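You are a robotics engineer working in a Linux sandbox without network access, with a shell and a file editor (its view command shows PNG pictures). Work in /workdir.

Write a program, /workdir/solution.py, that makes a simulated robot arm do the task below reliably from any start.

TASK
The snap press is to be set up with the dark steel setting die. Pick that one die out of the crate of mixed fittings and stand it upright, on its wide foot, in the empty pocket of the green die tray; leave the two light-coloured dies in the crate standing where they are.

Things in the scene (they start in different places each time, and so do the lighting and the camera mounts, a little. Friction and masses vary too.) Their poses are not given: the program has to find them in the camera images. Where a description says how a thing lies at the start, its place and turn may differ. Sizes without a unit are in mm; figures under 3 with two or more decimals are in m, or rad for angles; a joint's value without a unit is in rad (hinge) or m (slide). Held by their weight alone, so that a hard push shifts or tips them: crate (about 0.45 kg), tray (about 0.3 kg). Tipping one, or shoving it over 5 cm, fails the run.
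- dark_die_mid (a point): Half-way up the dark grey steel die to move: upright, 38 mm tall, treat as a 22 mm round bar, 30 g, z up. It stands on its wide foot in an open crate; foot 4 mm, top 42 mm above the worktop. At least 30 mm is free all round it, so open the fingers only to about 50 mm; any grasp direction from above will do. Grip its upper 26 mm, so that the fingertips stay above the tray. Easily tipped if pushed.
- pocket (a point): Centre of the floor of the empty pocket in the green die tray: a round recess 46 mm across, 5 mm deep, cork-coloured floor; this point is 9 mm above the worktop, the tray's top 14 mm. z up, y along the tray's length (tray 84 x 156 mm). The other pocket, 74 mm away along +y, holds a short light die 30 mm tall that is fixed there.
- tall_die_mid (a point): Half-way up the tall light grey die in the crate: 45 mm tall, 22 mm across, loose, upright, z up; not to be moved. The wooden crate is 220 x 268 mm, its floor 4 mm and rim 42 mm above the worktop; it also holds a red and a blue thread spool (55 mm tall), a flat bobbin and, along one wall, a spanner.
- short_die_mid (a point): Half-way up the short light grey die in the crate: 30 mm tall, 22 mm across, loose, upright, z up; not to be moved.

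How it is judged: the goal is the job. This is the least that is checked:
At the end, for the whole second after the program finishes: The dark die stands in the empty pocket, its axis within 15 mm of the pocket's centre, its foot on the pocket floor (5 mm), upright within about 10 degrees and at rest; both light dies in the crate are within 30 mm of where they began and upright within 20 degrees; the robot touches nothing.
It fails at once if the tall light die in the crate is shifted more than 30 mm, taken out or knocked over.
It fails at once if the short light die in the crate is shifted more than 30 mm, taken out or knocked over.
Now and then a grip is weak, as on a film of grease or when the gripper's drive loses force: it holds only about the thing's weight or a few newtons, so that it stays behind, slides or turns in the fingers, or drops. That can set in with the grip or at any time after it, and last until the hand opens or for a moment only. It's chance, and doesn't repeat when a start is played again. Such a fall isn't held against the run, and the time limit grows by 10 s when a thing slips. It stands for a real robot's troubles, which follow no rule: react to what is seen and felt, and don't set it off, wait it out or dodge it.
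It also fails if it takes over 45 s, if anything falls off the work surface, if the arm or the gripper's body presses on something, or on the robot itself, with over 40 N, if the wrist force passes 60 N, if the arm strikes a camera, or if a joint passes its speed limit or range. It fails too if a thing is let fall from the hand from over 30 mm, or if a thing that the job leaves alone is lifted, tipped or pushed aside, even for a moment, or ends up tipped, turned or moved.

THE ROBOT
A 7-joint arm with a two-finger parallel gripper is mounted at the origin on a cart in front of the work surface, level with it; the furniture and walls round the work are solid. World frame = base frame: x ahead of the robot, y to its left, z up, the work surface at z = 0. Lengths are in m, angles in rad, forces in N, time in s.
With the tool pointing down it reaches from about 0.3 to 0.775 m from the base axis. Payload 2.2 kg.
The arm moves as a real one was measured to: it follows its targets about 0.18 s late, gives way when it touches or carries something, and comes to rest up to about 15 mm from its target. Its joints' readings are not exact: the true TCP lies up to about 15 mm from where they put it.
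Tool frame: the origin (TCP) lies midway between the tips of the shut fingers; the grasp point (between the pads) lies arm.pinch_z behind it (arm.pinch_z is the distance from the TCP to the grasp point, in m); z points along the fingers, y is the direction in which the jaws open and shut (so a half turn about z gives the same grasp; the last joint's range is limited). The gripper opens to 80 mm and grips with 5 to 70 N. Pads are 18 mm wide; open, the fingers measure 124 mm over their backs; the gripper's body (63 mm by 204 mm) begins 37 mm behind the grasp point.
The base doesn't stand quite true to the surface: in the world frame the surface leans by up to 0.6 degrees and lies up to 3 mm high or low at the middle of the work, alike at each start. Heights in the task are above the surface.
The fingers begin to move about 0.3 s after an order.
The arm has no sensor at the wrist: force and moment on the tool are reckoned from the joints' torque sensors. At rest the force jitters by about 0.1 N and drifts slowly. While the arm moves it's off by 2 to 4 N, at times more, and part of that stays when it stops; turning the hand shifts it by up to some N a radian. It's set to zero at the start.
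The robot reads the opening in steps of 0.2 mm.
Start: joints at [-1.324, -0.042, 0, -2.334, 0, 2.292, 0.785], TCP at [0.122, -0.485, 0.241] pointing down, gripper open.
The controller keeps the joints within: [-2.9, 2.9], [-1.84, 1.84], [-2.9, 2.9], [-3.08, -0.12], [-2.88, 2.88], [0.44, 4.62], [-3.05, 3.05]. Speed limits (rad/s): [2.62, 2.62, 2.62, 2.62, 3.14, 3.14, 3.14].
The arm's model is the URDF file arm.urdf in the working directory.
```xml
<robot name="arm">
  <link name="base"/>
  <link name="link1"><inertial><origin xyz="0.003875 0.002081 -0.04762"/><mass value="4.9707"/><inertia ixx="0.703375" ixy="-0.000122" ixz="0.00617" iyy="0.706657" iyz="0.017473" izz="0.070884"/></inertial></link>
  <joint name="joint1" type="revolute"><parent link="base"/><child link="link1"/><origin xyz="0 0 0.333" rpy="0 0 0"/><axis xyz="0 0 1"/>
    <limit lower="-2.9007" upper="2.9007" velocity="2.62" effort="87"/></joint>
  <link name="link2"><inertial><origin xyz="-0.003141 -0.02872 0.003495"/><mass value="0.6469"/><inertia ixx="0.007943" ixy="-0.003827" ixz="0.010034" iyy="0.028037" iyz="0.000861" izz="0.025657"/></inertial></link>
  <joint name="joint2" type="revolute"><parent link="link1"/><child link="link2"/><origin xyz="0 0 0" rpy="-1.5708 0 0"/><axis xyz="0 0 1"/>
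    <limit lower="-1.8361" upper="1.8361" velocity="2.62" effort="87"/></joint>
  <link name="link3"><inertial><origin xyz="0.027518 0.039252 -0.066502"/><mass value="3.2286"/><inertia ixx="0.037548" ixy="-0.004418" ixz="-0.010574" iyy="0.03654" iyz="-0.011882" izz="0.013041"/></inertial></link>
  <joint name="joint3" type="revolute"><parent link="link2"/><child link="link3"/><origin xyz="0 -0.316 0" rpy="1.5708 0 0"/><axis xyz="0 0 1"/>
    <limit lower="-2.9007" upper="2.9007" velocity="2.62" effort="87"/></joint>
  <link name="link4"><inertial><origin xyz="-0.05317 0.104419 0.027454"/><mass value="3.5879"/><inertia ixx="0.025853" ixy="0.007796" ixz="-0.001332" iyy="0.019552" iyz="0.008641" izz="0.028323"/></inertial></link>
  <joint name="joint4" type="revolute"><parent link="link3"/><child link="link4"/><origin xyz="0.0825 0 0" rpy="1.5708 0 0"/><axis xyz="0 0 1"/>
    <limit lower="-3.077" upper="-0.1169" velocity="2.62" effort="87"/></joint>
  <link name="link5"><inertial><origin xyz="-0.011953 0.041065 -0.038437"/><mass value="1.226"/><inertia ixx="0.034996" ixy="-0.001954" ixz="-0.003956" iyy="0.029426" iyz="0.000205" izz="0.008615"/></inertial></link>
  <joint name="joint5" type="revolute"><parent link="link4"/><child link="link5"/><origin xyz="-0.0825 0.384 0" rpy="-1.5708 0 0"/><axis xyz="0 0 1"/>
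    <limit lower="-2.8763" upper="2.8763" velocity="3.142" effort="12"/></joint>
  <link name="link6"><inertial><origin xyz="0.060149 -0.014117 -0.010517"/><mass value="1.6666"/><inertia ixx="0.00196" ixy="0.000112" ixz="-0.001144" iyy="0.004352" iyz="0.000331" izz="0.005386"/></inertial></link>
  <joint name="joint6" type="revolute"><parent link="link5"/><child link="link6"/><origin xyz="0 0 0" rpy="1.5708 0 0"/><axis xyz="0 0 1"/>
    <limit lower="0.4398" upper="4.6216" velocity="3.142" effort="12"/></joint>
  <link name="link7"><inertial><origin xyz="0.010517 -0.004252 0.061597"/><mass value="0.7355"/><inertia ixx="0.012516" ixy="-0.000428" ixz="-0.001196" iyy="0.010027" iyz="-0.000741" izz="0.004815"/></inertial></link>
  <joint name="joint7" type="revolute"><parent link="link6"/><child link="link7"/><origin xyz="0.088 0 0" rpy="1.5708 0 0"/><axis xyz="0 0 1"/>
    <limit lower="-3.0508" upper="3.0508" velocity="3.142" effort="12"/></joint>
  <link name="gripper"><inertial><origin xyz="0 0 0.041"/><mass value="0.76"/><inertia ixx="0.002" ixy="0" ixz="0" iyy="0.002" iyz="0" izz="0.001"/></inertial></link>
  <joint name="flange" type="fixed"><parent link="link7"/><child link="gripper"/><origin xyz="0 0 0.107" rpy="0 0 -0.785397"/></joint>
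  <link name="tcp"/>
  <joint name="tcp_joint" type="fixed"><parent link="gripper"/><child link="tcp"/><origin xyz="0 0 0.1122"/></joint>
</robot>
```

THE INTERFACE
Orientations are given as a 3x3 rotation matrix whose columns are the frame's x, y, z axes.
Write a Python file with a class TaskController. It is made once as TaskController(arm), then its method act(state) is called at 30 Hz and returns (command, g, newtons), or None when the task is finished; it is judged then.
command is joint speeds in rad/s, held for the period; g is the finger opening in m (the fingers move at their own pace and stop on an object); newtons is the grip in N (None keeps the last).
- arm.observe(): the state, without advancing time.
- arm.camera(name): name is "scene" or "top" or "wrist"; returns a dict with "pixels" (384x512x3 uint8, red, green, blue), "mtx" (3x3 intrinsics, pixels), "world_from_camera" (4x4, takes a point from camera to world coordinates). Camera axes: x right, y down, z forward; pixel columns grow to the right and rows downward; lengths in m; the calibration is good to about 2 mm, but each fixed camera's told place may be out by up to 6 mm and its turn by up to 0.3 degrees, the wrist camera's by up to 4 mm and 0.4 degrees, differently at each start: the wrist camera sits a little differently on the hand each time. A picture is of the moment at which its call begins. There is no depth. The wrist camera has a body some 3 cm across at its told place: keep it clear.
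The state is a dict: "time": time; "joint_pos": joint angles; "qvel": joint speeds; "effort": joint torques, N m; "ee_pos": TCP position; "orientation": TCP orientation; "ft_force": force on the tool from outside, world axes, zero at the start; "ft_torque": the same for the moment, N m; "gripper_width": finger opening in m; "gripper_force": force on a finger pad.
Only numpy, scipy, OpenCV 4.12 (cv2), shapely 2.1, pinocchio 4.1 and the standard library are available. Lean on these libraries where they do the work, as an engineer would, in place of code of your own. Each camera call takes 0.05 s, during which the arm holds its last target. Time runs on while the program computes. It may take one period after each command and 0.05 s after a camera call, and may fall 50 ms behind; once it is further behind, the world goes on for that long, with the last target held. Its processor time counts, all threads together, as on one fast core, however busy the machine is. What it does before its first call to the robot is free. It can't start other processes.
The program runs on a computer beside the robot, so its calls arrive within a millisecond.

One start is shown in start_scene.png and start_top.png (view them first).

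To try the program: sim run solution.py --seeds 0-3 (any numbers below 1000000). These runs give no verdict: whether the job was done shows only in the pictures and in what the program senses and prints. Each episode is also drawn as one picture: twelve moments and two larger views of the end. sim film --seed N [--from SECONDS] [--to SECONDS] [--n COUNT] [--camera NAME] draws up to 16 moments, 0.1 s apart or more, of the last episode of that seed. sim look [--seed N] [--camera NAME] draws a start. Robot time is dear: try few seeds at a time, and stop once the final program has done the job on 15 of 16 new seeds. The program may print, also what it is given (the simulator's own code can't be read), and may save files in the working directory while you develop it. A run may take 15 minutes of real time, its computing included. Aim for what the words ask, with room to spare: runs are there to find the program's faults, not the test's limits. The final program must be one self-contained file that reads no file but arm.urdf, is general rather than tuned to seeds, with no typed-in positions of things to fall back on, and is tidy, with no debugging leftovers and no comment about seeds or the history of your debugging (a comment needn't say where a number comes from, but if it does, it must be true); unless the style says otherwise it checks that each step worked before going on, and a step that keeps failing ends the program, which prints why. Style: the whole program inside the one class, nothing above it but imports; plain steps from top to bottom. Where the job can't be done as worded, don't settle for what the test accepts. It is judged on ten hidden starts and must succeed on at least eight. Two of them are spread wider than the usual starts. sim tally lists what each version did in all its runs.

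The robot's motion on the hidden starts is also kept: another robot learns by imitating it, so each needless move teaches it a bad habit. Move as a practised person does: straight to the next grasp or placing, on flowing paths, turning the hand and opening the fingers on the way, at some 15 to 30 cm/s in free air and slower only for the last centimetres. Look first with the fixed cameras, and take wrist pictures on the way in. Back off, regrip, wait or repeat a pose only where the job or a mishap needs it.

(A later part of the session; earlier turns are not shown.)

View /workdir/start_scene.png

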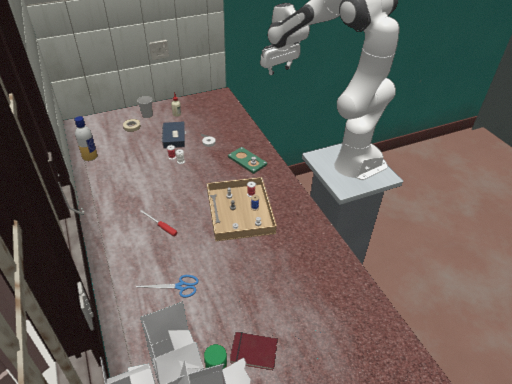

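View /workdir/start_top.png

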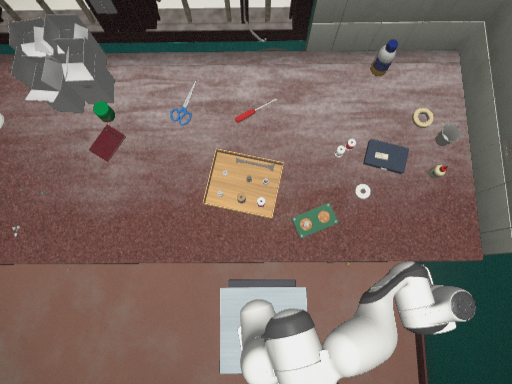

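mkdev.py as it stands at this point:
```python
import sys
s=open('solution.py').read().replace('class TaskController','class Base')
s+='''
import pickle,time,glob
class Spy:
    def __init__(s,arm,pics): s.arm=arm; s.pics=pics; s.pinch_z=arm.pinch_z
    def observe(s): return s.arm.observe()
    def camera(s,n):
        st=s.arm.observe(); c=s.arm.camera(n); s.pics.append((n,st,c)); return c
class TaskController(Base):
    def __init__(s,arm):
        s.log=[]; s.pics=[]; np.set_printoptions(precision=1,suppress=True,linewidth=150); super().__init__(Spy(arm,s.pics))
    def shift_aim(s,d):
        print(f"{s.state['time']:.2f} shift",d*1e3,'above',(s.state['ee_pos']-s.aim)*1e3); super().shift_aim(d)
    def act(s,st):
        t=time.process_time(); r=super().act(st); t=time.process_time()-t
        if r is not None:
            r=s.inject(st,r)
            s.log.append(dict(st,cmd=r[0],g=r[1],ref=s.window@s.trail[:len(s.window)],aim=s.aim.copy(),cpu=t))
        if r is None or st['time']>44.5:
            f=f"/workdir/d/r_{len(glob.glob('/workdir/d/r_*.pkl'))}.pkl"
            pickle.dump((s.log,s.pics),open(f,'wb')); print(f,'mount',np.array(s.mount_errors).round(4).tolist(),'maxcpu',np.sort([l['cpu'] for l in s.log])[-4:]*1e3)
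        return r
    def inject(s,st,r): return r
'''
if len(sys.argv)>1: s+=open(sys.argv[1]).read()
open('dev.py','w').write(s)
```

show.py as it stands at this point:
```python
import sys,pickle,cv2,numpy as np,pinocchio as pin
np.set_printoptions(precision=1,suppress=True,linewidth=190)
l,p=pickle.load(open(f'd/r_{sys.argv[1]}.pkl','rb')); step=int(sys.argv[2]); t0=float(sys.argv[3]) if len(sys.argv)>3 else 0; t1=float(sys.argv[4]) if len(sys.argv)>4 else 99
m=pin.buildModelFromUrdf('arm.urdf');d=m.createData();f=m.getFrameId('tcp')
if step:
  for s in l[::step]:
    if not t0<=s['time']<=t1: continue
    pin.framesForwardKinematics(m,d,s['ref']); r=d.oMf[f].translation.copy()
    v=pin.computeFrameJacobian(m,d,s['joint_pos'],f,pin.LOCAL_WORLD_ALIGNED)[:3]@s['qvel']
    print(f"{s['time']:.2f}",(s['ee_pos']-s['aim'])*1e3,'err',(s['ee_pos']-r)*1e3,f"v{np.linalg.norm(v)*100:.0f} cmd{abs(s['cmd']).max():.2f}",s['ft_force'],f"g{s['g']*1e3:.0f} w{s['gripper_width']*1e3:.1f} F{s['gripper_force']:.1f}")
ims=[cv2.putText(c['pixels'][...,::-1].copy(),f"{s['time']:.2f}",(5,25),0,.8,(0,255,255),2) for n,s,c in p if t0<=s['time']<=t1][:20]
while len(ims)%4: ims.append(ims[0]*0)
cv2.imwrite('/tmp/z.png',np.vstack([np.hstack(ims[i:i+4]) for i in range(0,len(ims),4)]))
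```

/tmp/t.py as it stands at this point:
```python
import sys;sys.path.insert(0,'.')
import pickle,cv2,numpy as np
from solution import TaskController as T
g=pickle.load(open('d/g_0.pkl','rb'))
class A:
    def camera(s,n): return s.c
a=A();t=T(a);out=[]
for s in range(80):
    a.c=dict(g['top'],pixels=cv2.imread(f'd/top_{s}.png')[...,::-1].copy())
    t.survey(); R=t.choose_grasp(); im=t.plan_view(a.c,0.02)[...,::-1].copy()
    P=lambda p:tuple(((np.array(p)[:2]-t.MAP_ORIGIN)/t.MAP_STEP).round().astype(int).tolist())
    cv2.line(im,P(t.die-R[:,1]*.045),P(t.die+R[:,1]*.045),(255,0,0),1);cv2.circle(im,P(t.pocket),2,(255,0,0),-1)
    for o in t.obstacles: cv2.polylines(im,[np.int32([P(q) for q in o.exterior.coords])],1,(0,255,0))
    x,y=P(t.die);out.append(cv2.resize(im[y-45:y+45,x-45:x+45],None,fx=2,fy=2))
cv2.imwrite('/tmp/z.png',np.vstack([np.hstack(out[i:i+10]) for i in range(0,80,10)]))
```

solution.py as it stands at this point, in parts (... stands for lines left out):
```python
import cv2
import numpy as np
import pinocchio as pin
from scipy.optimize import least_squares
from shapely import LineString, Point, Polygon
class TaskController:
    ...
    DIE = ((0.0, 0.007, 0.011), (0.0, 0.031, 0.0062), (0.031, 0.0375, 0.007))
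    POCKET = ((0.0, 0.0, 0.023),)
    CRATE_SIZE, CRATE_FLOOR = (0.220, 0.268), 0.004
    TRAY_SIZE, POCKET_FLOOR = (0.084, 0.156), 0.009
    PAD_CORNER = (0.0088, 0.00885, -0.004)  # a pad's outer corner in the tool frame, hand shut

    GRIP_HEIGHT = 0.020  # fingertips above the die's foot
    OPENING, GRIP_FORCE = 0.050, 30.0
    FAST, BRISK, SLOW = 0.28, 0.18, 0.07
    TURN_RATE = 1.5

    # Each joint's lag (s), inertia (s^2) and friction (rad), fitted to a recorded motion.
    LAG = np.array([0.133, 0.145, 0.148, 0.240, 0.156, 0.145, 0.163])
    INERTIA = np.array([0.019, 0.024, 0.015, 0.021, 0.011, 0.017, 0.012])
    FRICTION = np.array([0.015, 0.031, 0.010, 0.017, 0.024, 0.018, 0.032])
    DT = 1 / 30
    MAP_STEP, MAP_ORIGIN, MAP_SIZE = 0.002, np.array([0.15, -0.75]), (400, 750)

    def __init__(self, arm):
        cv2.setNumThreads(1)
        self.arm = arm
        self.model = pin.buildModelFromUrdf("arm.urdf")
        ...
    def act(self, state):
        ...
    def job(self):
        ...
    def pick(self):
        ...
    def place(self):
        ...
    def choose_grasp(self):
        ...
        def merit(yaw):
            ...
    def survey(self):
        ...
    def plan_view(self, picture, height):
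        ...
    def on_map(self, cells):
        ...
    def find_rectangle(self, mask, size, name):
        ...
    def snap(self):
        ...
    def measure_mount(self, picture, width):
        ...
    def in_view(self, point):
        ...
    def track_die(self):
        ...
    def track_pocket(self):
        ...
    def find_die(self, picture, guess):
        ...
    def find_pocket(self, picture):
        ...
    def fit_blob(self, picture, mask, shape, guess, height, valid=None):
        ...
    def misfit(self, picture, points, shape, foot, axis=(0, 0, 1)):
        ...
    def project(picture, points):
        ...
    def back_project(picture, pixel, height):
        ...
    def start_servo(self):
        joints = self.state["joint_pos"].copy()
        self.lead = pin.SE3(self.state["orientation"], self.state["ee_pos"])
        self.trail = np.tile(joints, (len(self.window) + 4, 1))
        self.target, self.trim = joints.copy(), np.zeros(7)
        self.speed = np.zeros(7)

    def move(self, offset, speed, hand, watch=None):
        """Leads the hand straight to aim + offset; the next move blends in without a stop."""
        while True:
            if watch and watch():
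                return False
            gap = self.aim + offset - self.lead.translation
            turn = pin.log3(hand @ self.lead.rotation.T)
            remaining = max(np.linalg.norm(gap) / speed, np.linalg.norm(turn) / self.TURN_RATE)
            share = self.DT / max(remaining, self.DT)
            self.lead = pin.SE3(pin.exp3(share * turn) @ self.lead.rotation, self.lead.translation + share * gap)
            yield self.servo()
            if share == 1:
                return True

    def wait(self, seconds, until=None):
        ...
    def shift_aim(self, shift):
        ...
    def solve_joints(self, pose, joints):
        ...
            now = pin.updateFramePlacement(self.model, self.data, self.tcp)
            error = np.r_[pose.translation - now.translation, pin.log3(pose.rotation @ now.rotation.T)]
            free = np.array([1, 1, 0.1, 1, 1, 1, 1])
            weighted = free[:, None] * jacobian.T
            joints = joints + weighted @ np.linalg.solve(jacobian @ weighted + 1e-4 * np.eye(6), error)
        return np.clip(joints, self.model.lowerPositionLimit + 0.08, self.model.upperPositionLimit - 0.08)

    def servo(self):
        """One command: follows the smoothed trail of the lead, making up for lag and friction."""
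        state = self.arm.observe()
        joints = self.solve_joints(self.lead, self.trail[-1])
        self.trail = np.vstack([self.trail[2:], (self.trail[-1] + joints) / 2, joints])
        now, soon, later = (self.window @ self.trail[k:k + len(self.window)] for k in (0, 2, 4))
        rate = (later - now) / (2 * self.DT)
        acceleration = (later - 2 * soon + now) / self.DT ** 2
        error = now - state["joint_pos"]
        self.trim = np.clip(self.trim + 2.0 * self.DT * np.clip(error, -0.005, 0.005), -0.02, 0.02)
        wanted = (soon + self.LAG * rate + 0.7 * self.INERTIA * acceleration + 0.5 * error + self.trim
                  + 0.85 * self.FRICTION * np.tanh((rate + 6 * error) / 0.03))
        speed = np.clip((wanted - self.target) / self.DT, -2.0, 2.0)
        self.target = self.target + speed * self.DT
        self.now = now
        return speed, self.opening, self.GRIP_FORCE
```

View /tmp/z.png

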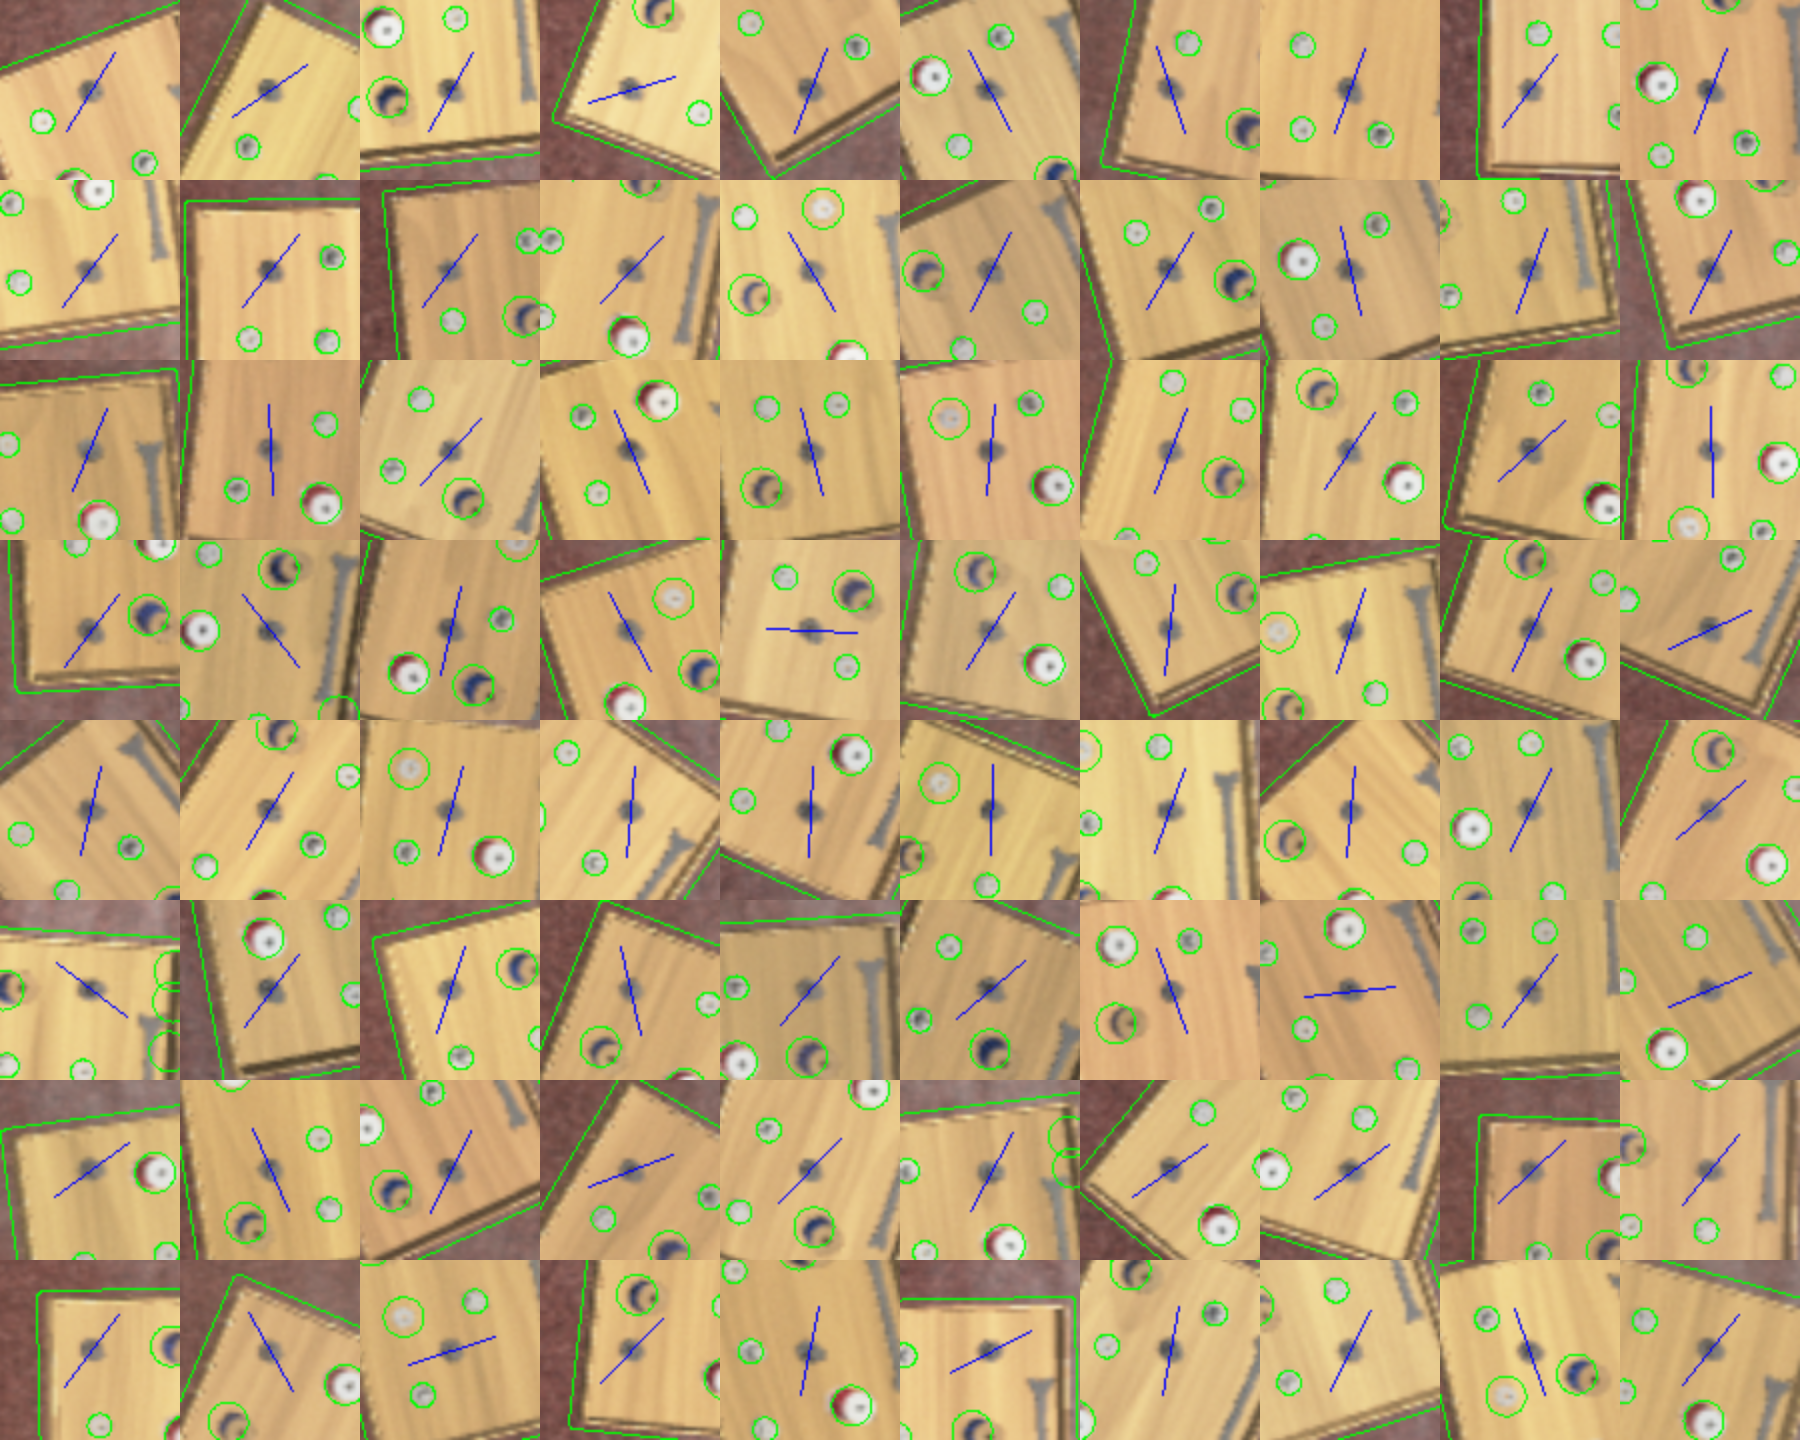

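```bash
cd /workdir; python mkdev.py; sim run dev.py --seeds 0; python show.py 0 3
```

View /tmp/z.png

```text
seed 0: ran (11.5 s)
  peaks (forces smoothed over 0.04 s; joint_speed as a share of its limit): {'wrist_N': 8.19, 'joint_speed': 0.3}
  printed:
    2.38 shift [ 5.3 -1.2  5.2] above [-47.9 -91.4 135.6]
    2.63 shift [ 1.9 -1.4  7.2] above [-22.6 -41.3 119.7]
    2.88 shift [ 0.3  0.3 -1.8] above [  4.   -2.1 107.2]
    3.13 shift [-0.2  0.7 -0.7] above [ 0.8  1.2 75. ]
    3.38 shift [-0.7  0.9 -0.6] above [-2.5 -5.5 34. ]
    3.63 shift [-0.3  0.1 -0.8] above [ 0.2  4.9 25.9]
    7.47 shift [ 4.1 -6.6  8. ] above [ 7.1 40.6 88.3]
    7.72 shift [-0.9  0.4  0.5] above [-3.8  5.4 70.1]
    7.97 shift [-0.2  0.5 -0.1] above [ 0.3  3.6 40.4]
    /workdir/d/r_0.pkl mount [[0.0029, -0.0038, 0.0008], [0.0028, -0.0037, 0.0009], [0.0028, -0.0038, 0.0008], [0.0029, -0.0038, 0.0007], [0.0028, -0.0038, 0.0011]] maxcpu [12.1 13.  15.4 20.1]
seed 0 drawn, picture: /workdir/pics/film_6_0.png
1 run
0.00 [-354.1 -576.4  216.4] err [-0. -0.  0.] v0 cmd0.03 [0. 0. 0.] g50 w80.5 F0.0
0.15 [-354.1 -576.4  216.4] err [-0.1 -0.1  0. ] v0 cmd0.61 [ 0.  0. -0.] g50 w80.5 F0.0
0.25 [-353.6 -575.7  215.8] err [-1.2 -1.9 -0. ] v4 cmd0.91 [-1.2 -1.3 -0.1] g50 w80.5 F0.0
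0.35 [-347.6 -568.5  213.1] err [-1.4 -4.2 -1. ] v17 cmd0.88 [-2.1 -2.2  0.9] g50 w80.5 F0.0
0.45 [-334.6 -548.3  205.4] err [ 0.2 -1.9 -5.4] v33 cmd0.50 [-1.9 -2.1  0.2] g50 w74.3 F0.0
0.55 [-318.9 -518.1  193.7] err [  1.7   5.6 -12.7] v37 cmd0.44 [-0.9  0.2 -0.8] g50 w64.8 F0.0
0.65 [-305.4 -489.4  184.5] err [  0.8  10.7 -17.3] v28 cmd0.52 [-0.7  1.5 -0.3] g50 w54.8 F0.0
0.75 [-294.8 -467.7  181.4] err [ -3.1   8.8 -15.8] v22 cmd0.60 [-1.7  0.8 -1. ] g50 w50.6 F0.0
0.85 [-283.5 -448.9  181.6] err [ -6.3   4.1 -11. ] v23 cmd0.64 [-1.9 -0.7  0.2] g50 w50.1 F0.0
0.95 [-268.9 -428.   181.1] err [-6.1  1.5 -6.9] v28 cmd0.64 [-3.  -1.   0.2] g50 w50.1 F0.0
1.05 [-251.9 -404.3  178.4] err [-3.6  1.7 -5. ] v30 cmd0.65 [-2.5 -0.3 -0.8] g50 w49.9 F0.0
1.15 [-235.4 -380.   174.5] err [-1.6  2.4 -4.4] v29 cmd0.68 [-2.4 -0.4 -0.7] g50 w49.9 F0.0
1.25 [-220.8 -357.3  170.8] err [-1.4  1.7 -3.4] v26 cmd0.71 [-3.3 -1.   0.2] g50 w49.9 F0.0
1.35 [-207.2 -336.3  168.2] err [-2.2 -0.8 -1.5] v25 cmd0.74 [-4.  -1.3 -0.7] g50 w49.9 F0.0
1.45 [-192.6 -314.9  166.1] err [-2.  -2.9  1. ] v27 cmd0.73 [-3.8 -1.5 -0.4] g50 w49.9 F0.0
1.55 [-179.6 -289.6  161.3] err [-3.5 -1.1  0.6] v30 cmd0.70 [-4.  -1.  -0.3] g50 w49.9 F0.0
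1.65 [-167.8 -263.4  153.9] err [-6.1  1.7 -2.2] v29 cmd0.68 [-3.8  0.2 -2.4] g50 w49.9 F0.0
1.75 [-149.7 -241.7  151.4] err [-2.4 -0.1 -0.2] v29 cmd0.66 [-4.7 -0.7 -2.2] g50 w49.9 F0.0
1.85 [-130.2 -220.4  152.5] err [ 2.7 -2.3  5.4] v29 cmd0.64 [-4.2 -2.2 -0.5] g50 w49.9 F0.0
1.95 [-113.6 -197.3  152.4] err [ 4.9 -2.7  9.8] v29 cmd0.60 [-4.3 -1.2 -0.7] g50 w49.9 F0.0
2.05 [ -98.3 -172.9  149.8] err [ 5.6 -1.8 11.6] v29 cmd0.56 [-4.5 -2.7 -0.5] g50 w49.9 F0.0
2.15 [ -83.3 -147.9  145.5] err [ 6.2 -0.3 11.9] v29 cmd0.51 [-5.6 -1.8 -0.8] g50 w49.9 F0.0
2.25 [ -68.1 -123.4  141. ] err [ 6.9  0.6 11.9] v29 cmd0.50 [-6.  -3.  -0.2] g50 w49.9 F0.0
2.35 [-52.9 -99.4 136.9] err [ 7.7  1.1 12.3] v29 cmd0.54 [-5.1 -4.  -1.8] g50 w49.9 F0.0
2.50 [-36.6 -62.9 125.5] err [14.8 12.7 10.6] v25 cmd0.71 [-4.5 -2.7 -1.5] g50 w49.9 F0.0
2.60 [-26.3 -46.  120.8] err [10.2  6.2 10. ] v18 cmd0.64 [-5.8 -3.7 -1.6] g50 w49.9 F0.0
2.75 [ -8.3 -20.8 111.1] err [14.6  7.6 10.6] v22 cmd0.38 [-5.2 -4.1 -0.2] g50 w49.9 F0.0
2.85 [  2.1  -5.9 109. ] err [12.1  5.  12.8] v15 cmd1.12 [-4.8 -4.6  0.1] g50 w49.9 F0.0
3.00 [ 3.4  4.4 95.7] err [6.4 6.6 6. ] v15 cmd0.57 [-4.8 -3.6 -0.7] g50 w49.9 F0.0
3.10 [ 1.4  3.3 80.7] err [1.9 3.5 4.3] v17 cmd0.49 [-4.9 -2.9  0.3] g50 w49.9 F0.0
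3.25 [-1.1 -8.  53. ] err [-1.5 -7.  -7.6] v20 cmd0.24 [-4.9 -5.  -0. ] g50 w49.9 F0.0
3.35 [-2.6 -7.8 37.3] err [-3.  -7.  -7.4] v13 cmd0.18 [-6.  -6.2 -1.2] g50 w49.9 F0.0
3.50 [-0.6  4.6 28.5] err [-1.6  5.9 -4.7] v9 cmd0.31 [-6.3 -3.1 -0.5] g50 w49.9 F0.0
3.60 [ 0.1  6.9 26.8] err [-0.7  7.8  2.1] v5 cmd0.34 [-6.1 -2.8 -0.6] g50 w49.9 F0.0
3.75 [ 0.6 -5.7 19.6] err [-0.2 -5.   1.5] v12 cmd0.38 [-5.6 -3.8 -1.2] g50 w49.9 F0.0
3.85 [-0.5 -9.  10.8] err [-1.  -8.7 -0.1] v9 cmd0.08 [-5.8 -6.6  0.3] g50 w49.9 F0.0
3.95 [-1.9 -1.6  2.9] err [-2.1 -1.5 -2. ] v13 cmd0.25 [-6.3 -4.9 -0.6] g50 w49.9 F0.0
4.05 [-2.9  7.7 -2. ] err [-2.9  7.7 -3.3] v7 cmd0.70 [-6.  -2.1 -1.1] g50 w49.9 F0.0
4.15 [-2.   7.1 -3.1] err [-2.   7.1 -3.2] v7 cmd0.15 [-6.  -2.  -0.7] g50 w49.9 F0.0
4.25 [ 2.4 -0.9  0.2] err [ 2.4 -0.9  0.2] v10 cmd0.31 [-4.1 -4.9 -0.3] g50 w49.9 F0.0
4.35 [ 5.2 -5.5  3.7] err [ 5.2 -5.5  3.7] v1 cmd0.17 [-5.2 -5.6 -1.1] g50 w49.9 F0.0
4.45 [-0.1 -3.   0.7] err [-0.1 -3.   0.7] v13 cmd0.21 [-4.3 -5.5 -0.2] g50 w49.9 F0.0
4.55 [-7.8  3.4 -5.9] err [-7.8  3.4 -5.9] v8 cmd0.44 [-6.9 -3.9 -1.3] g50 w49.9 F0.0
4.65 [-3.1  6.4 -4.3] err [-3.1  6.4 -4.3] v15 cmd0.38 [-7.4 -3.6 -2.4] g50 w49.9 F0.0
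4.75 [9.  2.1 5. ] err [9.  2.1 5. ] v14 cmd0.74 [-4.  -4.4 -0.4] g50 w49.9 F0.0
4.85 [ 8.2 -4.5  7.8] err [ 8.2 -4.5  7.8] v11 cmd0.77 [-3.5 -5.5  1.7] g50 w49.9 F0.0
4.95 [-5.4 -4.7 -1.6] err [-5.4 -4.7 -1.6] v19 cmd0.52 [-6.  -5.4 -1.3] g50 w49.9 F0.0
5.05 [-12.5   2.1 -10.7] err [-12.5   2.1 -10.7] v9 cmd0.25 [-6.6 -4.2 -1.9] g0 w49.9 F0.0
5.15 [-1.   6.8 -5.5] err [-1.   6.8 -5.5] v22 cmd0.37 [-7.5 -3.4 -1.5] g0 w49.9 F0.0
5.25 [12.   2.3  6.7] err [12.   2.3  6.7] v14 cmd0.96 [-3.8 -4.6  0.1] g0 w49.9 F0.0
5.35 [ 9.  -4.4  9.9] err [ 9.  -4.4  9.9] v12 cmd0.35 [-3.5 -4.7  2.6] g0 w46.6 F0.0
5.45 [-5.5 -4.  -0.4] err [-5.5 -4.  -0.4] v20 cmd0.57 [-6.  -5.5  0.1] g0 w37.5 F0.0
5.55 [-13.2   2.7 -10.9] err [-13.2   2.7 -10.9] v9 cmd0.33 [-6.7 -3.5 -1.8] g0 w27.6 F0.0
5.70 [ 5.4  4.7 -1.2] err [ 5.4  4.7 -1.2] v21 cmd0.49 [-4.7 -4.  -2.1] g0 w21.7 F30.0
5.80 [13.8 -1.8  9.6] err [13.7 -1.8  9.2] v9 cmd0.29 [-4.5 -4.   0.1] g0 w21.7 F30.0
5.90 [ 6.8 -4.6 10.2] err [ 6.7 -4.6  6.5] v10 cmd0.55 [-4.9 -6.4 -0.2] g0 w21.7 F30.0
6.00 [-0.6  1.6  9.6] err [-0.9  1.7 -3.7] v11 cmd0.56 [-5.5 -3.9 -2.5] g0 w21.7 F30.0
6.10 [-2.8  8.7 17.7] err [ -3.2   8.8 -11. ] v14 cmd0.44 [-6.2 -1.9 -3.5] g0 w21.7 F30.0
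6.20 [ 52.3 328.5  49.4] err [ -1.4   7.  -11.2] v22 cmd0.40 [-4.6 -3.7 -1.7] g0 w21.7 F30.0
6.30 [ 55.  321.1  71.3] err [ 1.5  0.2 -6.9] v23 cmd0.38 [-5.4 -3.7 -0.6] g0 w21.7 F30.0
6.40 [ 55.2 314.2  91. ] err [ 2.5 -1.5 -1.6] v18 cmd0.63 [-4.6 -4.   0.6] g0 w21.7 F30.0
6.50 [ 49.9 304.  101.2] err [-0.5  3.   1. ] v17 cmd0.71 [-5.4 -2.6  1.3] g0 w21.7 F30.0
6.60 [ 41.3 282.9 100.2] err [-5.5  5.6 -1.1] v28 cmd0.60 [-5.6 -3.   0.3] g0 w21.7 F30.0
6.70 [ 35.6 252.4  95.5] err [-6.6  2.4 -4.3] v33 cmd0.56 [-5.  -3.2 -1.4] g0 w21.7 F30.0
6.80 [ 32.9 221.1  92.9] err [-4.8 -1.5 -5.3] v30 cmd0.57 [-6.7 -4.2 -1.7] g0 w21.7 F30.0
6.90 [ 31.8 194.2  93.7] err [-1.2 -0.8 -2.9] v25 cmd0.60 [-5.4 -4.7  1.1] g0 w21.7 F30.0
7.00 [ 30.3 170.   95.8] err [1.8 2.6 0.8] v25 cmd0.63 [-5.6 -3.6 -1.5] g0 w21.7 F30.0
7.10 [ 25.2 144.2  95.3] err [1.3 4.3 2. ] v28 cmd0.60 [-4.8 -2.9  0.8] g0 w21.7 F30.0
7.20 [ 15.4 116.5  90.1] err [-4.   4.1 -1.6] v30 cmd0.55 [-5.2 -2.5 -1.5] g0 w21.7 F30.0
7.30 [11.4 87.  87.6] err [-3.5  2.1 -2.4] v30 cmd0.52 [-5.7 -5.7 -1.8] g0 w21.7 F30.0
7.40 [ 9.4 58.4 88.1] err [-0.9  1.  -0.3] v28 cmd0.36 [-5.  -4.8 -0.5] g0 w21.7 F30.0
7.55 [-0.3 26.6 79.2] err [ -2.1 -11.3   1.2] v23 cmd0.69 [-5.2 -4.1 -0.2] g0 w21.7 F30.0
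7.65 [-4.1  9.9 74.7] err [-2.5 -8.1  2.7] v12 cmd0.69 [-5.8 -5.9 -0.5] g0 w21.7 F30.0
7.80 [-1.   4.1 61.1] err [ 0.5 -2.3 -0. ] v12 cmd0.42 [-5.  -3.8 -0.1] g0 w21.7 F30.0
7.90 [ 0.2  4.3 48.4] err [0.5 2.5 1. ] v12 cmd0.28 [-4.9 -3.6 -0.4] g0 w21.7 F30.0
8.05 [-0.1  0.2 31.1] err [-0.8  0.7 -2.4] v12 cmd0.25 [-4.3 -3.2 -0.5] g0 w21.7 F30.0
8.15 [-2.1 -3.5 21.4] err [-2.6 -2.9 -0.5] v8 cmd0.16 [-5.7 -5.  -0.9] g0 w21.7 F30.0
8.25 [-2.2 -2.3 15.1] err [-2.5 -1.9  0.9] v6 cmd0.24 [-6.5 -5.7 -0.1] g0 w21.7 F30.0
8.35 [-0.8  2.2 10.5] err [-0.9  2.4  1.7] v7 cmd0.28 [-5.6 -5.2  0.2] g0 w21.7 F30.0
8.45 [-0.1  5.2  5.3] err [-0.1  5.3  1.3] v6 cmd0.06 [-5.2 -3.   0.2] g0 w21.7 F30.0
8.55 [0.2 2.3 2.6] err [0.2 2.3 2.3] v5 cmd0.15 [-4.7 -3.1  0.2] g0 w21.7 F30.0
8.65 [-1.9 -2.3  0.1] err [-1.9 -2.3  1.7] v5 cmd0.15 [-5.7 -5.  -0.2] g0 w21.7 F30.0
8.75 [-2.1 -2.8 -1.2] err [-2.1 -2.8  0.8] v3 cmd0.23 [-5.7 -5.2  2.9] g0 w21.7 F30.0
8.85 [-0.2  0.6 -1.2] err [-0.2  0.6  0.8] v4 cmd0.23 [-5.9 -4.5  2.8] g50 w21.7 F30.0
8.95 [ 1.   2.8 -1.2] err [1.  2.8 0.8] v0 cmd0.04 [-5.8 -4.1  2.7] g50 w21.7 F30.0
9.05 [ 0.3  1.5 -1.2] err [0.3 1.5 0.8] v3 cmd0.13 [-5.8 -3.9  2.8] g50 w21.7 F30.0
9.15 [-1.1 -1.1 -1.2] err [-1.1 -1.1  0.8] v3 cmd0.14 [-5.6 -4.5 -0.1] g50 w22.9 F0.0
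9.25 [-2.1 -1.1 -2.5] err [-2.1 -1.1 -0.5] v2 cmd0.23 [-5.8 -4.9  0.4] g50 w30.9 F0.0
9.35 [-1.6  1.2 -3.6] err [-1.6  1.2 -1.7] v3 cmd0.50 [-5.1 -4.  -0.7] g50 w40.7 F0.0
9.45 [ 1.9  1.6 -1.6] err [ 1.9  1.6 -1.6] v6 cmd0.55 [-6.  -3.7 -1.9] g50 w48.5 F0.0
9.55 [ 4.5 -1.1  5.4] err [ 4.4 -1.  -2. ] v9 cmd0.53 [-5.6 -4.3 -1.7] g50 w49.8 F0.0
9.65 [ 3.7 -3.2 16.6] err [ 3.5 -2.9 -4.5] v14 cmd0.40 [-5.9 -5.9 -1.3] g50 w49.9 F0.0
9.75 [ 2.5 -2.6 32.6] err [ 2.3 -2.3 -5.9] v18 cmd0.18 [-5.6 -5.5 -1.4] g50 w49.9 F0.0
9.85 [ 2.4  0.3 50.2] err [ 2.2  0.5 -4.3] v17 cmd0.15 [-4.8 -4.1  0.4] g50 w49.9 F0.0
9.95 [ 1.8  2.1 64.4] err [ 1.8  2.2 -0.7] v11 cmd0.08 [-5.2 -4.6  0.8] g50 w49.9 F0.0
10.05 [ 0.3  1.6 71.4] err [0.3 1.6 2. ] v4 cmd0.86 [-6.3 -3.4 -0.1] g50 w49.9 F0.0
```

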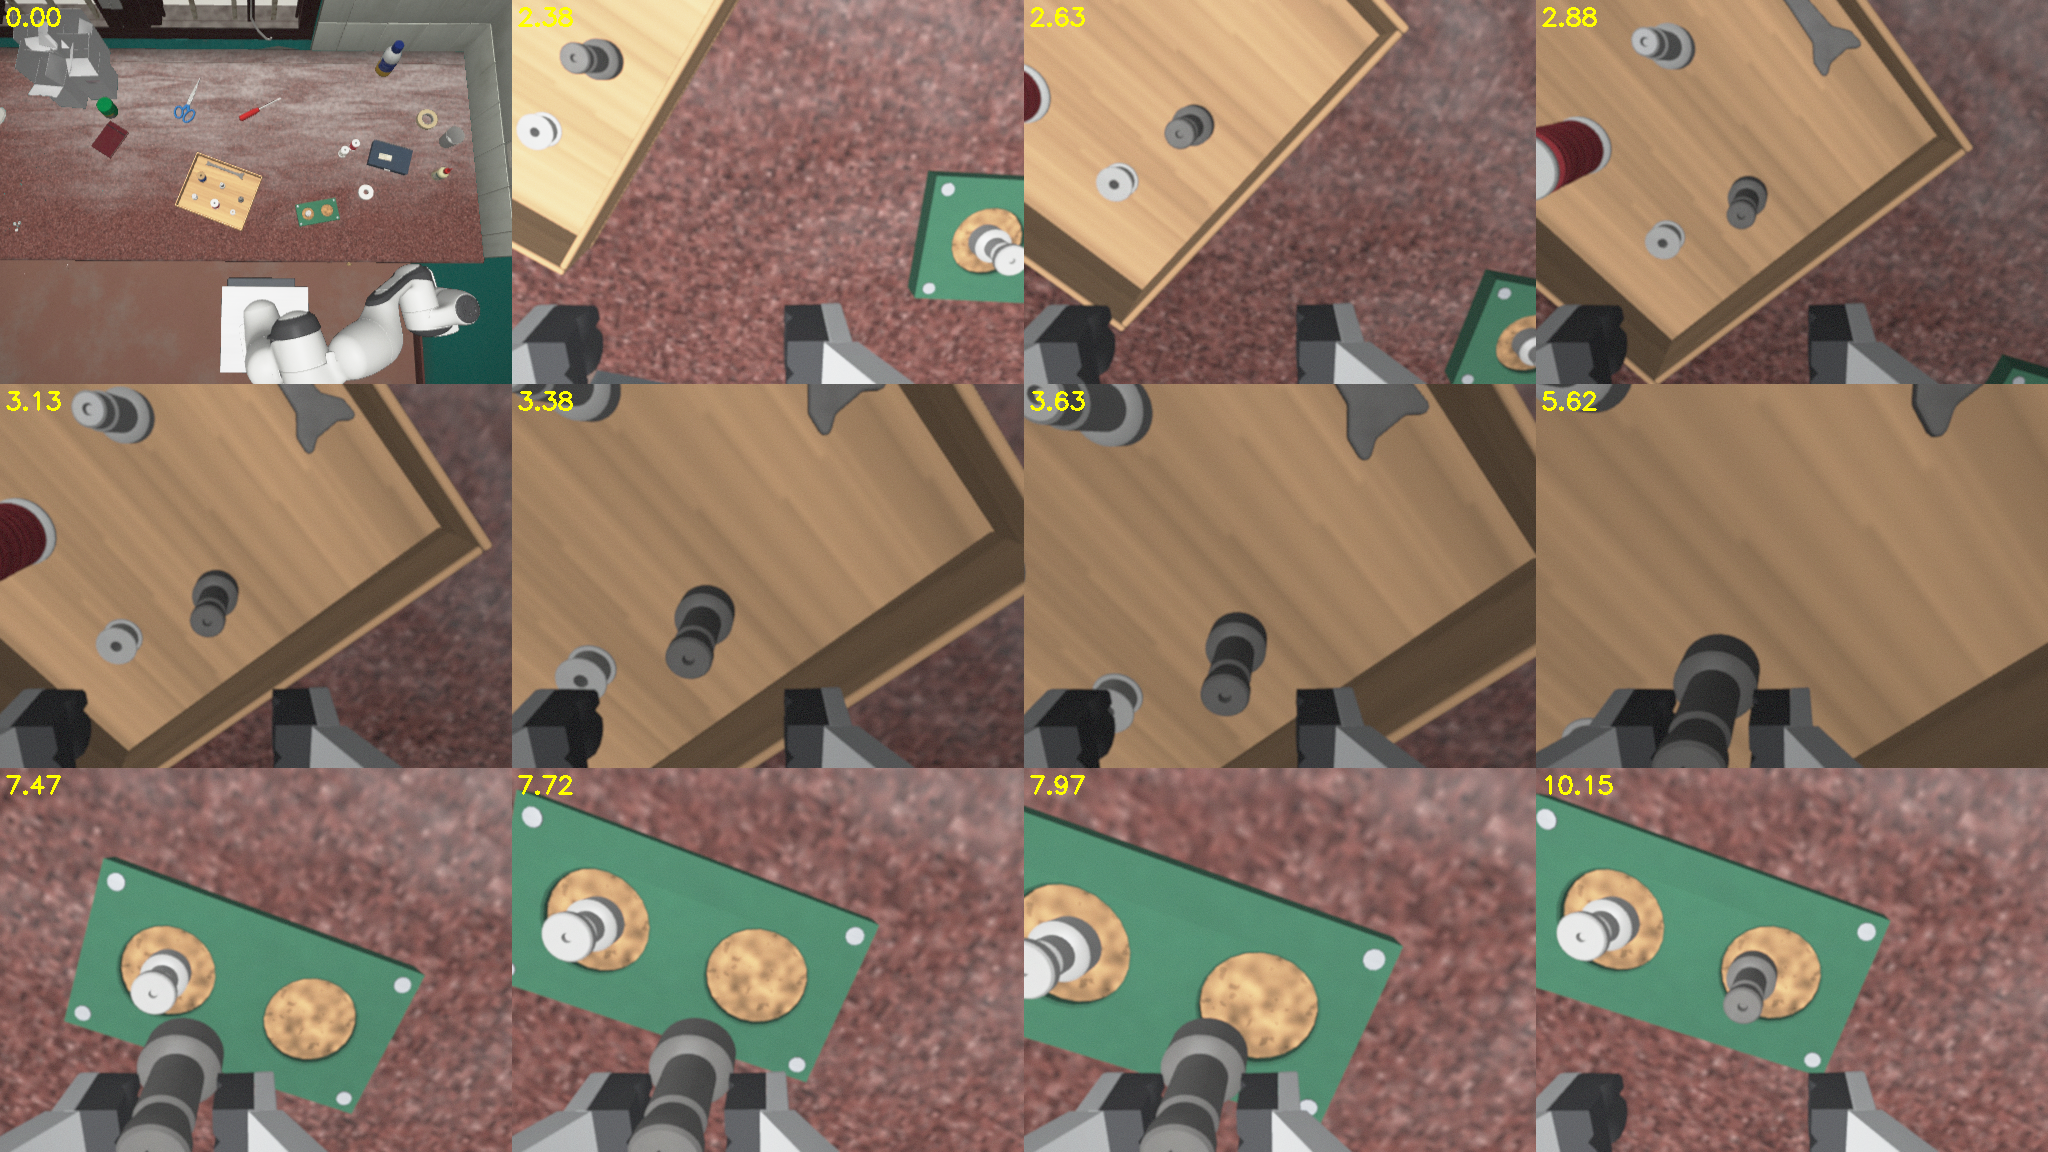

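```bash
cd /workdir; cat > ident.py <<'E'
import pickle,numpy as np,pinocchio as pin
from scipy.optimize import least_squares
from multiprocessing import Pool
np.set_printoptions(precision=3,suppress=True,linewidth=170)
m=pin.buildModelFromUrdf('arm.urdf');d=m.createData();f=m.getFrameId('tcp')
def load():
    l,p=pickle.load(open('d/probe0.pkl','rb')); out=[]
    S=[s for s,q in l]; C=np.array([S[0]['joint_pos']]+[q for s,q in l]); out.append((S,np.diff(C,axis=0)*30))
    l,p=pickle.load(open('d/r_0.pkl','rb')); out.append((l,np.array([s['cmd'] for s in l])))
    R=[]
    for S,U in out:
        t=np.array([s['time'] for s in S]);Q=np.array([s['joint_pos'] for s in S])
        te=np.r_[t[1:],t[-1]+1/30]; C=Q[0]+np.vstack([np.zeros(7),np.cumsum(U/30,0)])
        kt=np.c_[te-1/30+1e-6,te].ravel(); kc=np.stack([C[:-1],C[1:]],1).reshape(-1,7)
        tt=np.arange(0,t[-1],H); Qi=np.array([np.interp(tt,t,Q[:,j]) for j in range(7)]).T
        M=np.array([pin.crba(m,d,q).copy() for q in Qi]); J=np.array([pin.computeFrameJacobian(m,d,q,f,pin.LOCAL_WORLD_ALIGNED) for q in Qi])
        R.append((t,Q,kt,kc,tt,M,np.einsum('nij,nik->njk',J[:,:3],J[:,:3]),np.einsum('nij,nik->njk',J[:,3:],J[:,3:])))
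    return R
H=1/200
R=load()
def unpack(x): e=np.exp(x); return e[:7],e[7:14],e[14:21],e[21:28],e[28:32],e[32]
def res(x):
    kq,kd,fr,ar,kx,dl=unpack(x); o=[]
    for t,Q,kt,kc,tt,M,A,B in R:
        C=np.array([np.interp(tt-dl,kt,kc[:,j]) for j in range(7)]).T
        K=np.diag(kq)+kx[0]*A+kx[1]*B; D=np.diag(kd)+kx[2]*A+kx[3]*B; MM=M+np.diag(ar)
        q=Q[0].copy();v=np.zeros(7);out=np.zeros_like(C)
        for i in range(len(tt)):
            out[i]=q
            v=np.linalg.solve(MM[i]+H*(D[i]+np.diag(fr/(abs(v)+0.003))),MM[i]@v+H*K[i]@(C[i]-q)); q=q+H*v
        o.append((np.array([np.interp(t,tt,out[:,j]) for j in range(7)]).T-Q).ravel())
    return np.concatenate(o)*1e3
if __name__=='__main__':
    x0=np.log(np.r_[[40,30,50,25,35,25,10],[4,6,5,5,3,2,1],[1,1.5,.8,1,.8,.5,.4],[.2]*7,[400,15,37,2],0.02])
    g=lambda x:np.r_[res(x),3*(x-x0)]
    with Pool(4) as P:
        def jac(x):
            r=P.map(res,[x]+[x+1e-3*e for e in np.eye(33)]); return np.vstack([np.array([(a-r[0])/1e-3 for a in r[1:]]).T,3*np.eye(33)])
        print(res(x0).reshape(-1,7).std(0))
        s=least_squares(g,x0,jac,max_nfev=25)
    print(*unpack(s.x),sep='\n');print(res(s.x).reshape(-1,7).std(0)); np.save('d/plant.npy',s.x)
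E
OMP_NUM_THREADS=1 OPENBLAS_NUM_THREADS=1 python ident.py
```

```text
[11.974  6.135  6.097  4.521  9.063  9.959 19.899]
[41.579 56.283 58.658 44.484 48.686 65.034 13.34 ]
[4.904 8.857 7.21  7.209 2.877 6.855 1.13 ]
[0.843 1.984 0.867 1.896 1.487 1.037 0.789]
[0.038 0.462 0.067 0.141 0.021 0.217 0.01 ]
[382.701  20.362  33.153   2.689]
0.06470862003421855
[1.677 3.629 1.712 2.974 2.609 3.573 2.677]
```

```bash
cd /workdir; python - <<'E'
s=open('solution.py').read()
a=s.index("    # Each joint's lag"); b=s.index("    DT = 1 / 30")
s=s[:a]+'''    # The arm as springs and dampers at the joints and at the tool, fitted to recorded motions.
    JOINT_SPRING = np.diag([41.6, 56.3, 58.7, 44.5, 48.7, 65.0, 13.3])
    JOINT_DAMPER = np.diag([4.9, 8.9, 7.2, 7.2, 2.9, 6.9, 1.1])
    TOOL_SPRING, TOOL_DAMPER = np.diag([383.0] * 3 + [20.0] * 3), np.diag([33.0] * 3 + [2.7] * 3)
    FRICTION = np.array([0.84, 1.98, 0.87, 1.90, 1.49, 1.04, 0.79])
    G = [2.0, 0.0, 0.0, 0.9, 0.02, 1.0, 0.8, 0.01]
'''+s[b:]
a=s.index("    def servo(self)")
s=s[:a]+'''    def servo(self):
        """One command: follows the smoothed trail of the lead, making up for lag and friction."""
        ki, kp, kd, ff, width, ke, fa, cap = self.G
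        state = self.arm.observe()
        count = int(np.clip(round(2 * (state["time"] - self.clock) / self.DT), 2, 6))
        self.clock = state["time"]
        joints = self.solve_joints(self.lead, self.trail[-1])
        self.trail = np.vstack([self.trail[count:], np.linspace(self.trail[-1], joints, count + 1)[1:]])
        now, nxt, before, soon, after = (self.window @ self.trail[k:k + len(self.window)] for k in (0, 1, 5, 6, 7))
        rate = (after - before) / self.DT
        acceleration = (after - 2 * soon + before) * 4 / self.DT ** 2
        error = now - state["joint_pos"]
        self.trim = np.clip(self.trim + ki * self.DT * np.clip(error, -cap, cap), -0.04, 0.04)
        jacobian = pin.computeFrameJacobian(self.model, self.data, soon, self.tcp, pin.LOCAL_WORLD_ALIGNED)
        spring = self.JOINT_SPRING + jacobian.T @ self.TOOL_SPRING @ jacobian
        damper = self.JOINT_DAMPER + jacobian.T @ self.TOOL_DAMPER @ jacobian
        torque = (fa * pin.crba(self.model, self.data, soon) @ acceleration + damper @ rate
                  + ff * self.FRICTION * np.tanh((rate + ke * error) / width))
        wanted = soon + np.linalg.solve(spring, torque) + self.trim + kp * error + kd * ((nxt - now) * 60 - state["qvel"])
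        speed = np.clip((wanted - self.target) / self.DT, -2.0, 2.0)
        self.target = self.target + speed * self.DT
        return speed, self.opening, self.GRIP_FORCE
'''
s=s.replace("len(self.window) + 4, 1","len(self.window) + 7, 1").replace("        self.speed = np.zeros(7)\n","        self.clock = self.state[\"time\"]\n")
s=s.replace("            share = self.DT / max(remaining, self.DT)\n","""            period = np.clip(self.arm.observe()["time"] - self.clock, self.DT, 3 * self.DT)
            share = period / max(remaining, period)
""")
open('solution.py','w').write(s)
E
cat > tune.py <<'E'
import numpy as np,pinocchio as pin,sys
from multiprocessing import Pool
from solution import TaskController as T
np.set_printoptions(precision=2,suppress=True,linewidth=170)
X=np.load('d/plant.npy');m=pin.buildModelFromUrdf('arm.urdf');d=m.createData();f=m.getFrameId('tcp');H=1/180
class Arm:
    def __init__(s,r):
        e=np.exp(X+r.normal(0,.12,33)); e[14:21]*=np.exp(r.normal(0,.2,7)); s.e=e; s.q=np.array([-1.324,-.042,0,-2.334,0,2.292,.785]);s.v=np.zeros(7);s.t=0;s.h=[s.q.copy()]*20;s.r=r;s.b=r.normal(0,.2,7)*e[14:21]
    def step(s,u,n):
        e=s.e;J=pin.computeFrameJacobian(m,d,s.q,f,pin.LOCAL_WORLD_ALIGNED);A=J[:3].T@J[:3];B=J[3:].T@J[3:]
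        K=np.diag(e[:7])+e[28]*A+e[29]*B;D=np.diag(e[7:14])+e[30]*A+e[31]*B;M=pin.crba(m,d,s.q)+np.diag(e[21:28])
        for i in range(n):
            s.h.append(s.h[-1]+u*H); c=s.h[-1-int(round(e[32]/H))]
            s.v=np.linalg.solve(M+H*(D+np.diag(e[14:21]/(abs(s.v)+.001))),M@s.v+H*(K@(c-s.q)+s.b));s.q=s.q+H*s.v;s.t+=H
    def observe(s):
        pin.framesForwardKinematics(m,d,s.q);P=d.oMf[f]
        return dict(time=s.t,joint_pos=s.q.copy(),qvel=s.v+s.r.normal(0,.002,7),ee_pos=P.translation.copy(),orientation=P.rotation.copy())
def run(a):
    G,seed=a;r=np.random.default_rng(seed);arm=Arm(r);t=T(arm);t.G=G;t.state=arm.observe();t.start_servo()
    t.aim=np.array([r.uniform(.4,.68),r.uniform(0,.3),.024]);R=pin.rpy.rpyToMatrix(np.pi,0,r.uniform(-.5,1));up=np.array([0,0,1.]);k=[0]
    def w():
        g=t.state['ee_pos']-t.aim
        if np.linalg.norm(g)<.17 and g[2]>.03 and arm.t-t.last_look>.3:
            t.last_look=arm.t;arm.step(np.zeros(7),9);t.shift_aim(r.normal(0,.0007 if k[0] else .007,3));k[0]+=1
    def job():
        yield from t.move(.105*up,.28,R,w);yield from t.move(.035*up,.18,R,w);yield from t.move(0*up,.07,R,w);yield from t.wait(2)
    E=[];U=[]
    for u,_,_ in job():
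        arm.step(u,6);t.state=arm.observe();E.append(t.state['ee_pos']-t.aim);U.append(u)
    E=np.array(E)*1e3;n=len(E)-60
    return [np.hypot(*E[E[:,2]<30][:,:2].T).max(),np.hypot(*E[n+12:n+30,:2].T).max(),abs(E[n+18:n+30,2]).max(),-E[:,2].min(),np.linalg.norm(np.diff(E[n+24:],axis=0),axis=1).sum(),np.sqrt(np.mean(np.diff(U,axis=0)**2))]
if __name__=='__main__':
  with Pool(4) as P:
    def ev(G): return np.array(P.map(run,[(G,s) for s in range(12)]))
    cost=lambda R:np.sqrt((R**2).mean(0))@[.5,1,.5,.3,.5,6]
    G=np.array([2,.2,.02,.9,.02,1,.8,.01]);R=ev(G);b=cost(R);print(G,R.mean(0),b);r=np.random.default_rng(0)
    for i in range(160):
        g=G*np.exp(r.normal(0,.3,8)*(r.random(8)<.45));R=ev(g);c=cost(R)
        if c<b: G,b=g,c;print(G.round(3).tolist(),R.mean(0),R.max(0),round(b,2),flush=True)
E
OMP_NUM_THREADS=1 OPENBLAS_NUM_THREADS=1 python tune.py
```

```text
[2.   0.2  0.02 0.9  0.02 1.   0.8  0.01] [3.   1.23 0.98 0.35 1.09 0.1 ] 5.163232599072571
[2.0, 0.2, 0.02, 0.929, 0.02, 1.115, 0.8, 0.013] [3.05 1.19 0.96 0.33 1.05 0.1 ] [7.02 1.9  2.19 2.25 2.21 0.12] 5.12
[2.0, 0.182, 0.02, 0.929, 0.02, 1.115, 0.8, 0.015] [3.11 1.18 0.94 0.28 1.   0.1 ] [7.55 1.82 2.24 2.3  2.24 0.12] 5.1
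[2.0, 0.214, 0.02, 1.033, 0.016, 1.115, 1.012, 0.015] [2.66 1.04 0.93 0.28 0.84 0.11] [8.06 2.09 2.19 2.21 2.3  0.13] 4.81
[2.207, 0.214, 0.02, 1.535, 0.016, 1.115, 1.012, 0.015] [2.79 0.95 0.86 0.08 0.79 0.13] [7.27 1.52 1.69 1.77 1.68 0.16] 4.65
[2.24, 0.214, 0.02, 1.535, 0.015, 1.115, 1.012, 0.015] [2.84 0.91 0.84 0.11 0.74 0.13] [7.24 1.51 1.6  1.75 1.52 0.16] 4.62
[2.414, 0.214, 0.021, 1.535, 0.01, 1.115, 1.012, 0.02] [2.91 0.74 0.73 0.21 0.56 0.16] [7.01 1.39 1.09 1.62 1.25 0.19] 4.42
[2.414, 0.214, 0.018, 1.535, 0.01, 1.115, 1.127, 0.03] [2.88 0.71 0.75 0.2  0.56 0.15] [7.36 1.46 1.14 1.58 1.33 0.18] 4.38
[2.414, 0.104, 0.018, 1.404, 0.008, 1.115, 1.127, 0.03] [2.91 0.61 0.79 0.2  0.62 0.16] [8.44 1.22 1.28 1.64 1.09 0.18] 4.37
[2.902, 0.1, 0.018, 1.404, 0.008, 1.037, 1.127, 0.03] [2.63 0.67 0.63 0.07 0.7  0.15] [8.02 1.13 1.44 1.53 1.55 0.18] 4.24
[2.902, 0.1, 0.018, 1.404, 0.007, 1.568, 1.174, 0.03] [2.57 0.56 0.54 0.18 0.53 0.17] [8.03 0.94 1.22 1.65 0.85 0.2 ] 3.96
[2.902, 0.1, 0.018, 1.404, 0.007, 1.953, 1.174, 0.03] [2.51 0.51 0.46 0.22 0.45 0.18] [7.62 0.84 0.85 1.67 0.7  0.25] 3.83
[2.902, 0.093, 0.018, 1.404, 0.008, 1.953, 1.174, 0.018] [2.46 0.47 0.49 0.19 0.43 0.17] [7.64 0.84 0.94 1.69 0.71 0.24] 3.73
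[3.259, 0.154, 0.021, 1.404, 0.015, 1.953, 0.902, 0.018] [ 2.56  0.66  0.48 -0.05  0.6   0.13] [5.23 1.12 1.   0.8  1.19 0.16] 3.69
[3.259, 0.14, 0.021, 1.118, 0.015, 1.953, 0.902, 0.018] [ 2.48  0.6   0.44 -0.03  0.58  0.12] [5.66 1.01 0.9  0.94 1.25 0.14] 3.47
[3.259, 0.14, 0.021, 1.118, 0.015, 3.508, 0.689, 0.018] [2.9  0.54 0.34 0.1  0.5  0.12] [4.33 0.85 0.83 0.98 0.93 0.16] 3.42
[3.259, 0.14, 0.027, 0.758, 0.008, 2.561, 0.689, 0.018] [2.62 0.42 0.44 0.27 0.54 0.11] [4.57 0.65 1.12 1.21 1.08 0.13] 3.26
[3.259, 0.14, 0.027, 0.758, 0.008, 3.608, 0.689, 0.017] [2.57 0.37 0.45 0.32 0.49 0.11] [4.37 0.66 1.12 1.23 1.03 0.13] 3.16
[3.259, 0.14, 0.031, 0.758, 0.008, 3.608, 0.689, 0.017] [2.5  0.37 0.48 0.33 0.49 0.11] [4.35 0.66 1.13 1.24 1.12 0.14] 3.16
[3.259, 0.091, 0.031, 1.099, 0.009, 3.608, 0.904, 0.017] [2.1  0.34 0.4  0.23 0.35 0.14] [4.87 0.65 0.83 1.77 0.65 0.18] 3.06
[3.259, 0.098, 0.038, 1.099, 0.01, 3.608, 0.904, 0.018] [2.01 0.33 0.44 0.24 0.38 0.14] [4.8  0.63 0.86 1.73 0.75 0.17] 3.03
[3.388, 0.098, 0.038, 1.099, 0.01, 3.608, 0.904, 0.023] [1.98 0.32 0.42 0.22 0.37 0.14] [4.67 0.63 0.87 1.76 0.69 0.18] 2.98
[3.388, 0.138, 0.038, 1.099, 0.01, 3.608, 0.835, 0.026] [2.24 0.29 0.39 0.2  0.36 0.14] [4.22 0.47 0.66 1.09 0.7  0.18] 2.91
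[3.814, 0.181, 0.038, 1.099, 0.009, 2.983, 0.835, 0.026] [2.12 0.32 0.35 0.22 0.43 0.14] [3.78 0.7  0.89 1.06 0.91 0.17] 2.9
[3.814, 0.181, 0.049, 1.099, 0.009, 2.983, 0.835, 0.029] [2.01 0.29 0.37 0.2  0.43 0.14] [3.95 0.56 0.94 1.14 0.92 0.17] 2.87
[3.814, 0.181, 0.049, 1.099, 0.011, 2.983, 0.835, 0.029] [1.98 0.31 0.38 0.17 0.46 0.13] [3.96 0.62 0.92 1.09 0.96 0.16] 2.85
[3.814, 0.181, 0.049, 1.099, 0.009, 3.319, 0.796, 0.029] [2.08 0.27 0.35 0.22 0.37 0.14] [3.63 0.51 0.76 1.11 0.63 0.18] 2.8
[3.814, 0.281, 0.049, 0.85, 0.009, 4.796, 0.796, 0.032] [1.7  0.31 0.47 0.44 0.44 0.12] [2.96 0.5  1.01 1.07 1.08 0.15] 2.71
[4.715, 0.281, 0.066, 0.85, 0.009, 4.796, 0.796, 0.032] [1.38 0.33 0.4  0.39 0.43 0.12] [2.25 0.49 0.71 0.87 0.83 0.15] 2.45
[5.135, 0.281, 0.066, 0.85, 0.009, 4.521, 0.796, 0.032] [1.3  0.35 0.4  0.42 0.46 0.12] [1.99 0.5  0.71 0.86 0.8  0.15] 2.42
```

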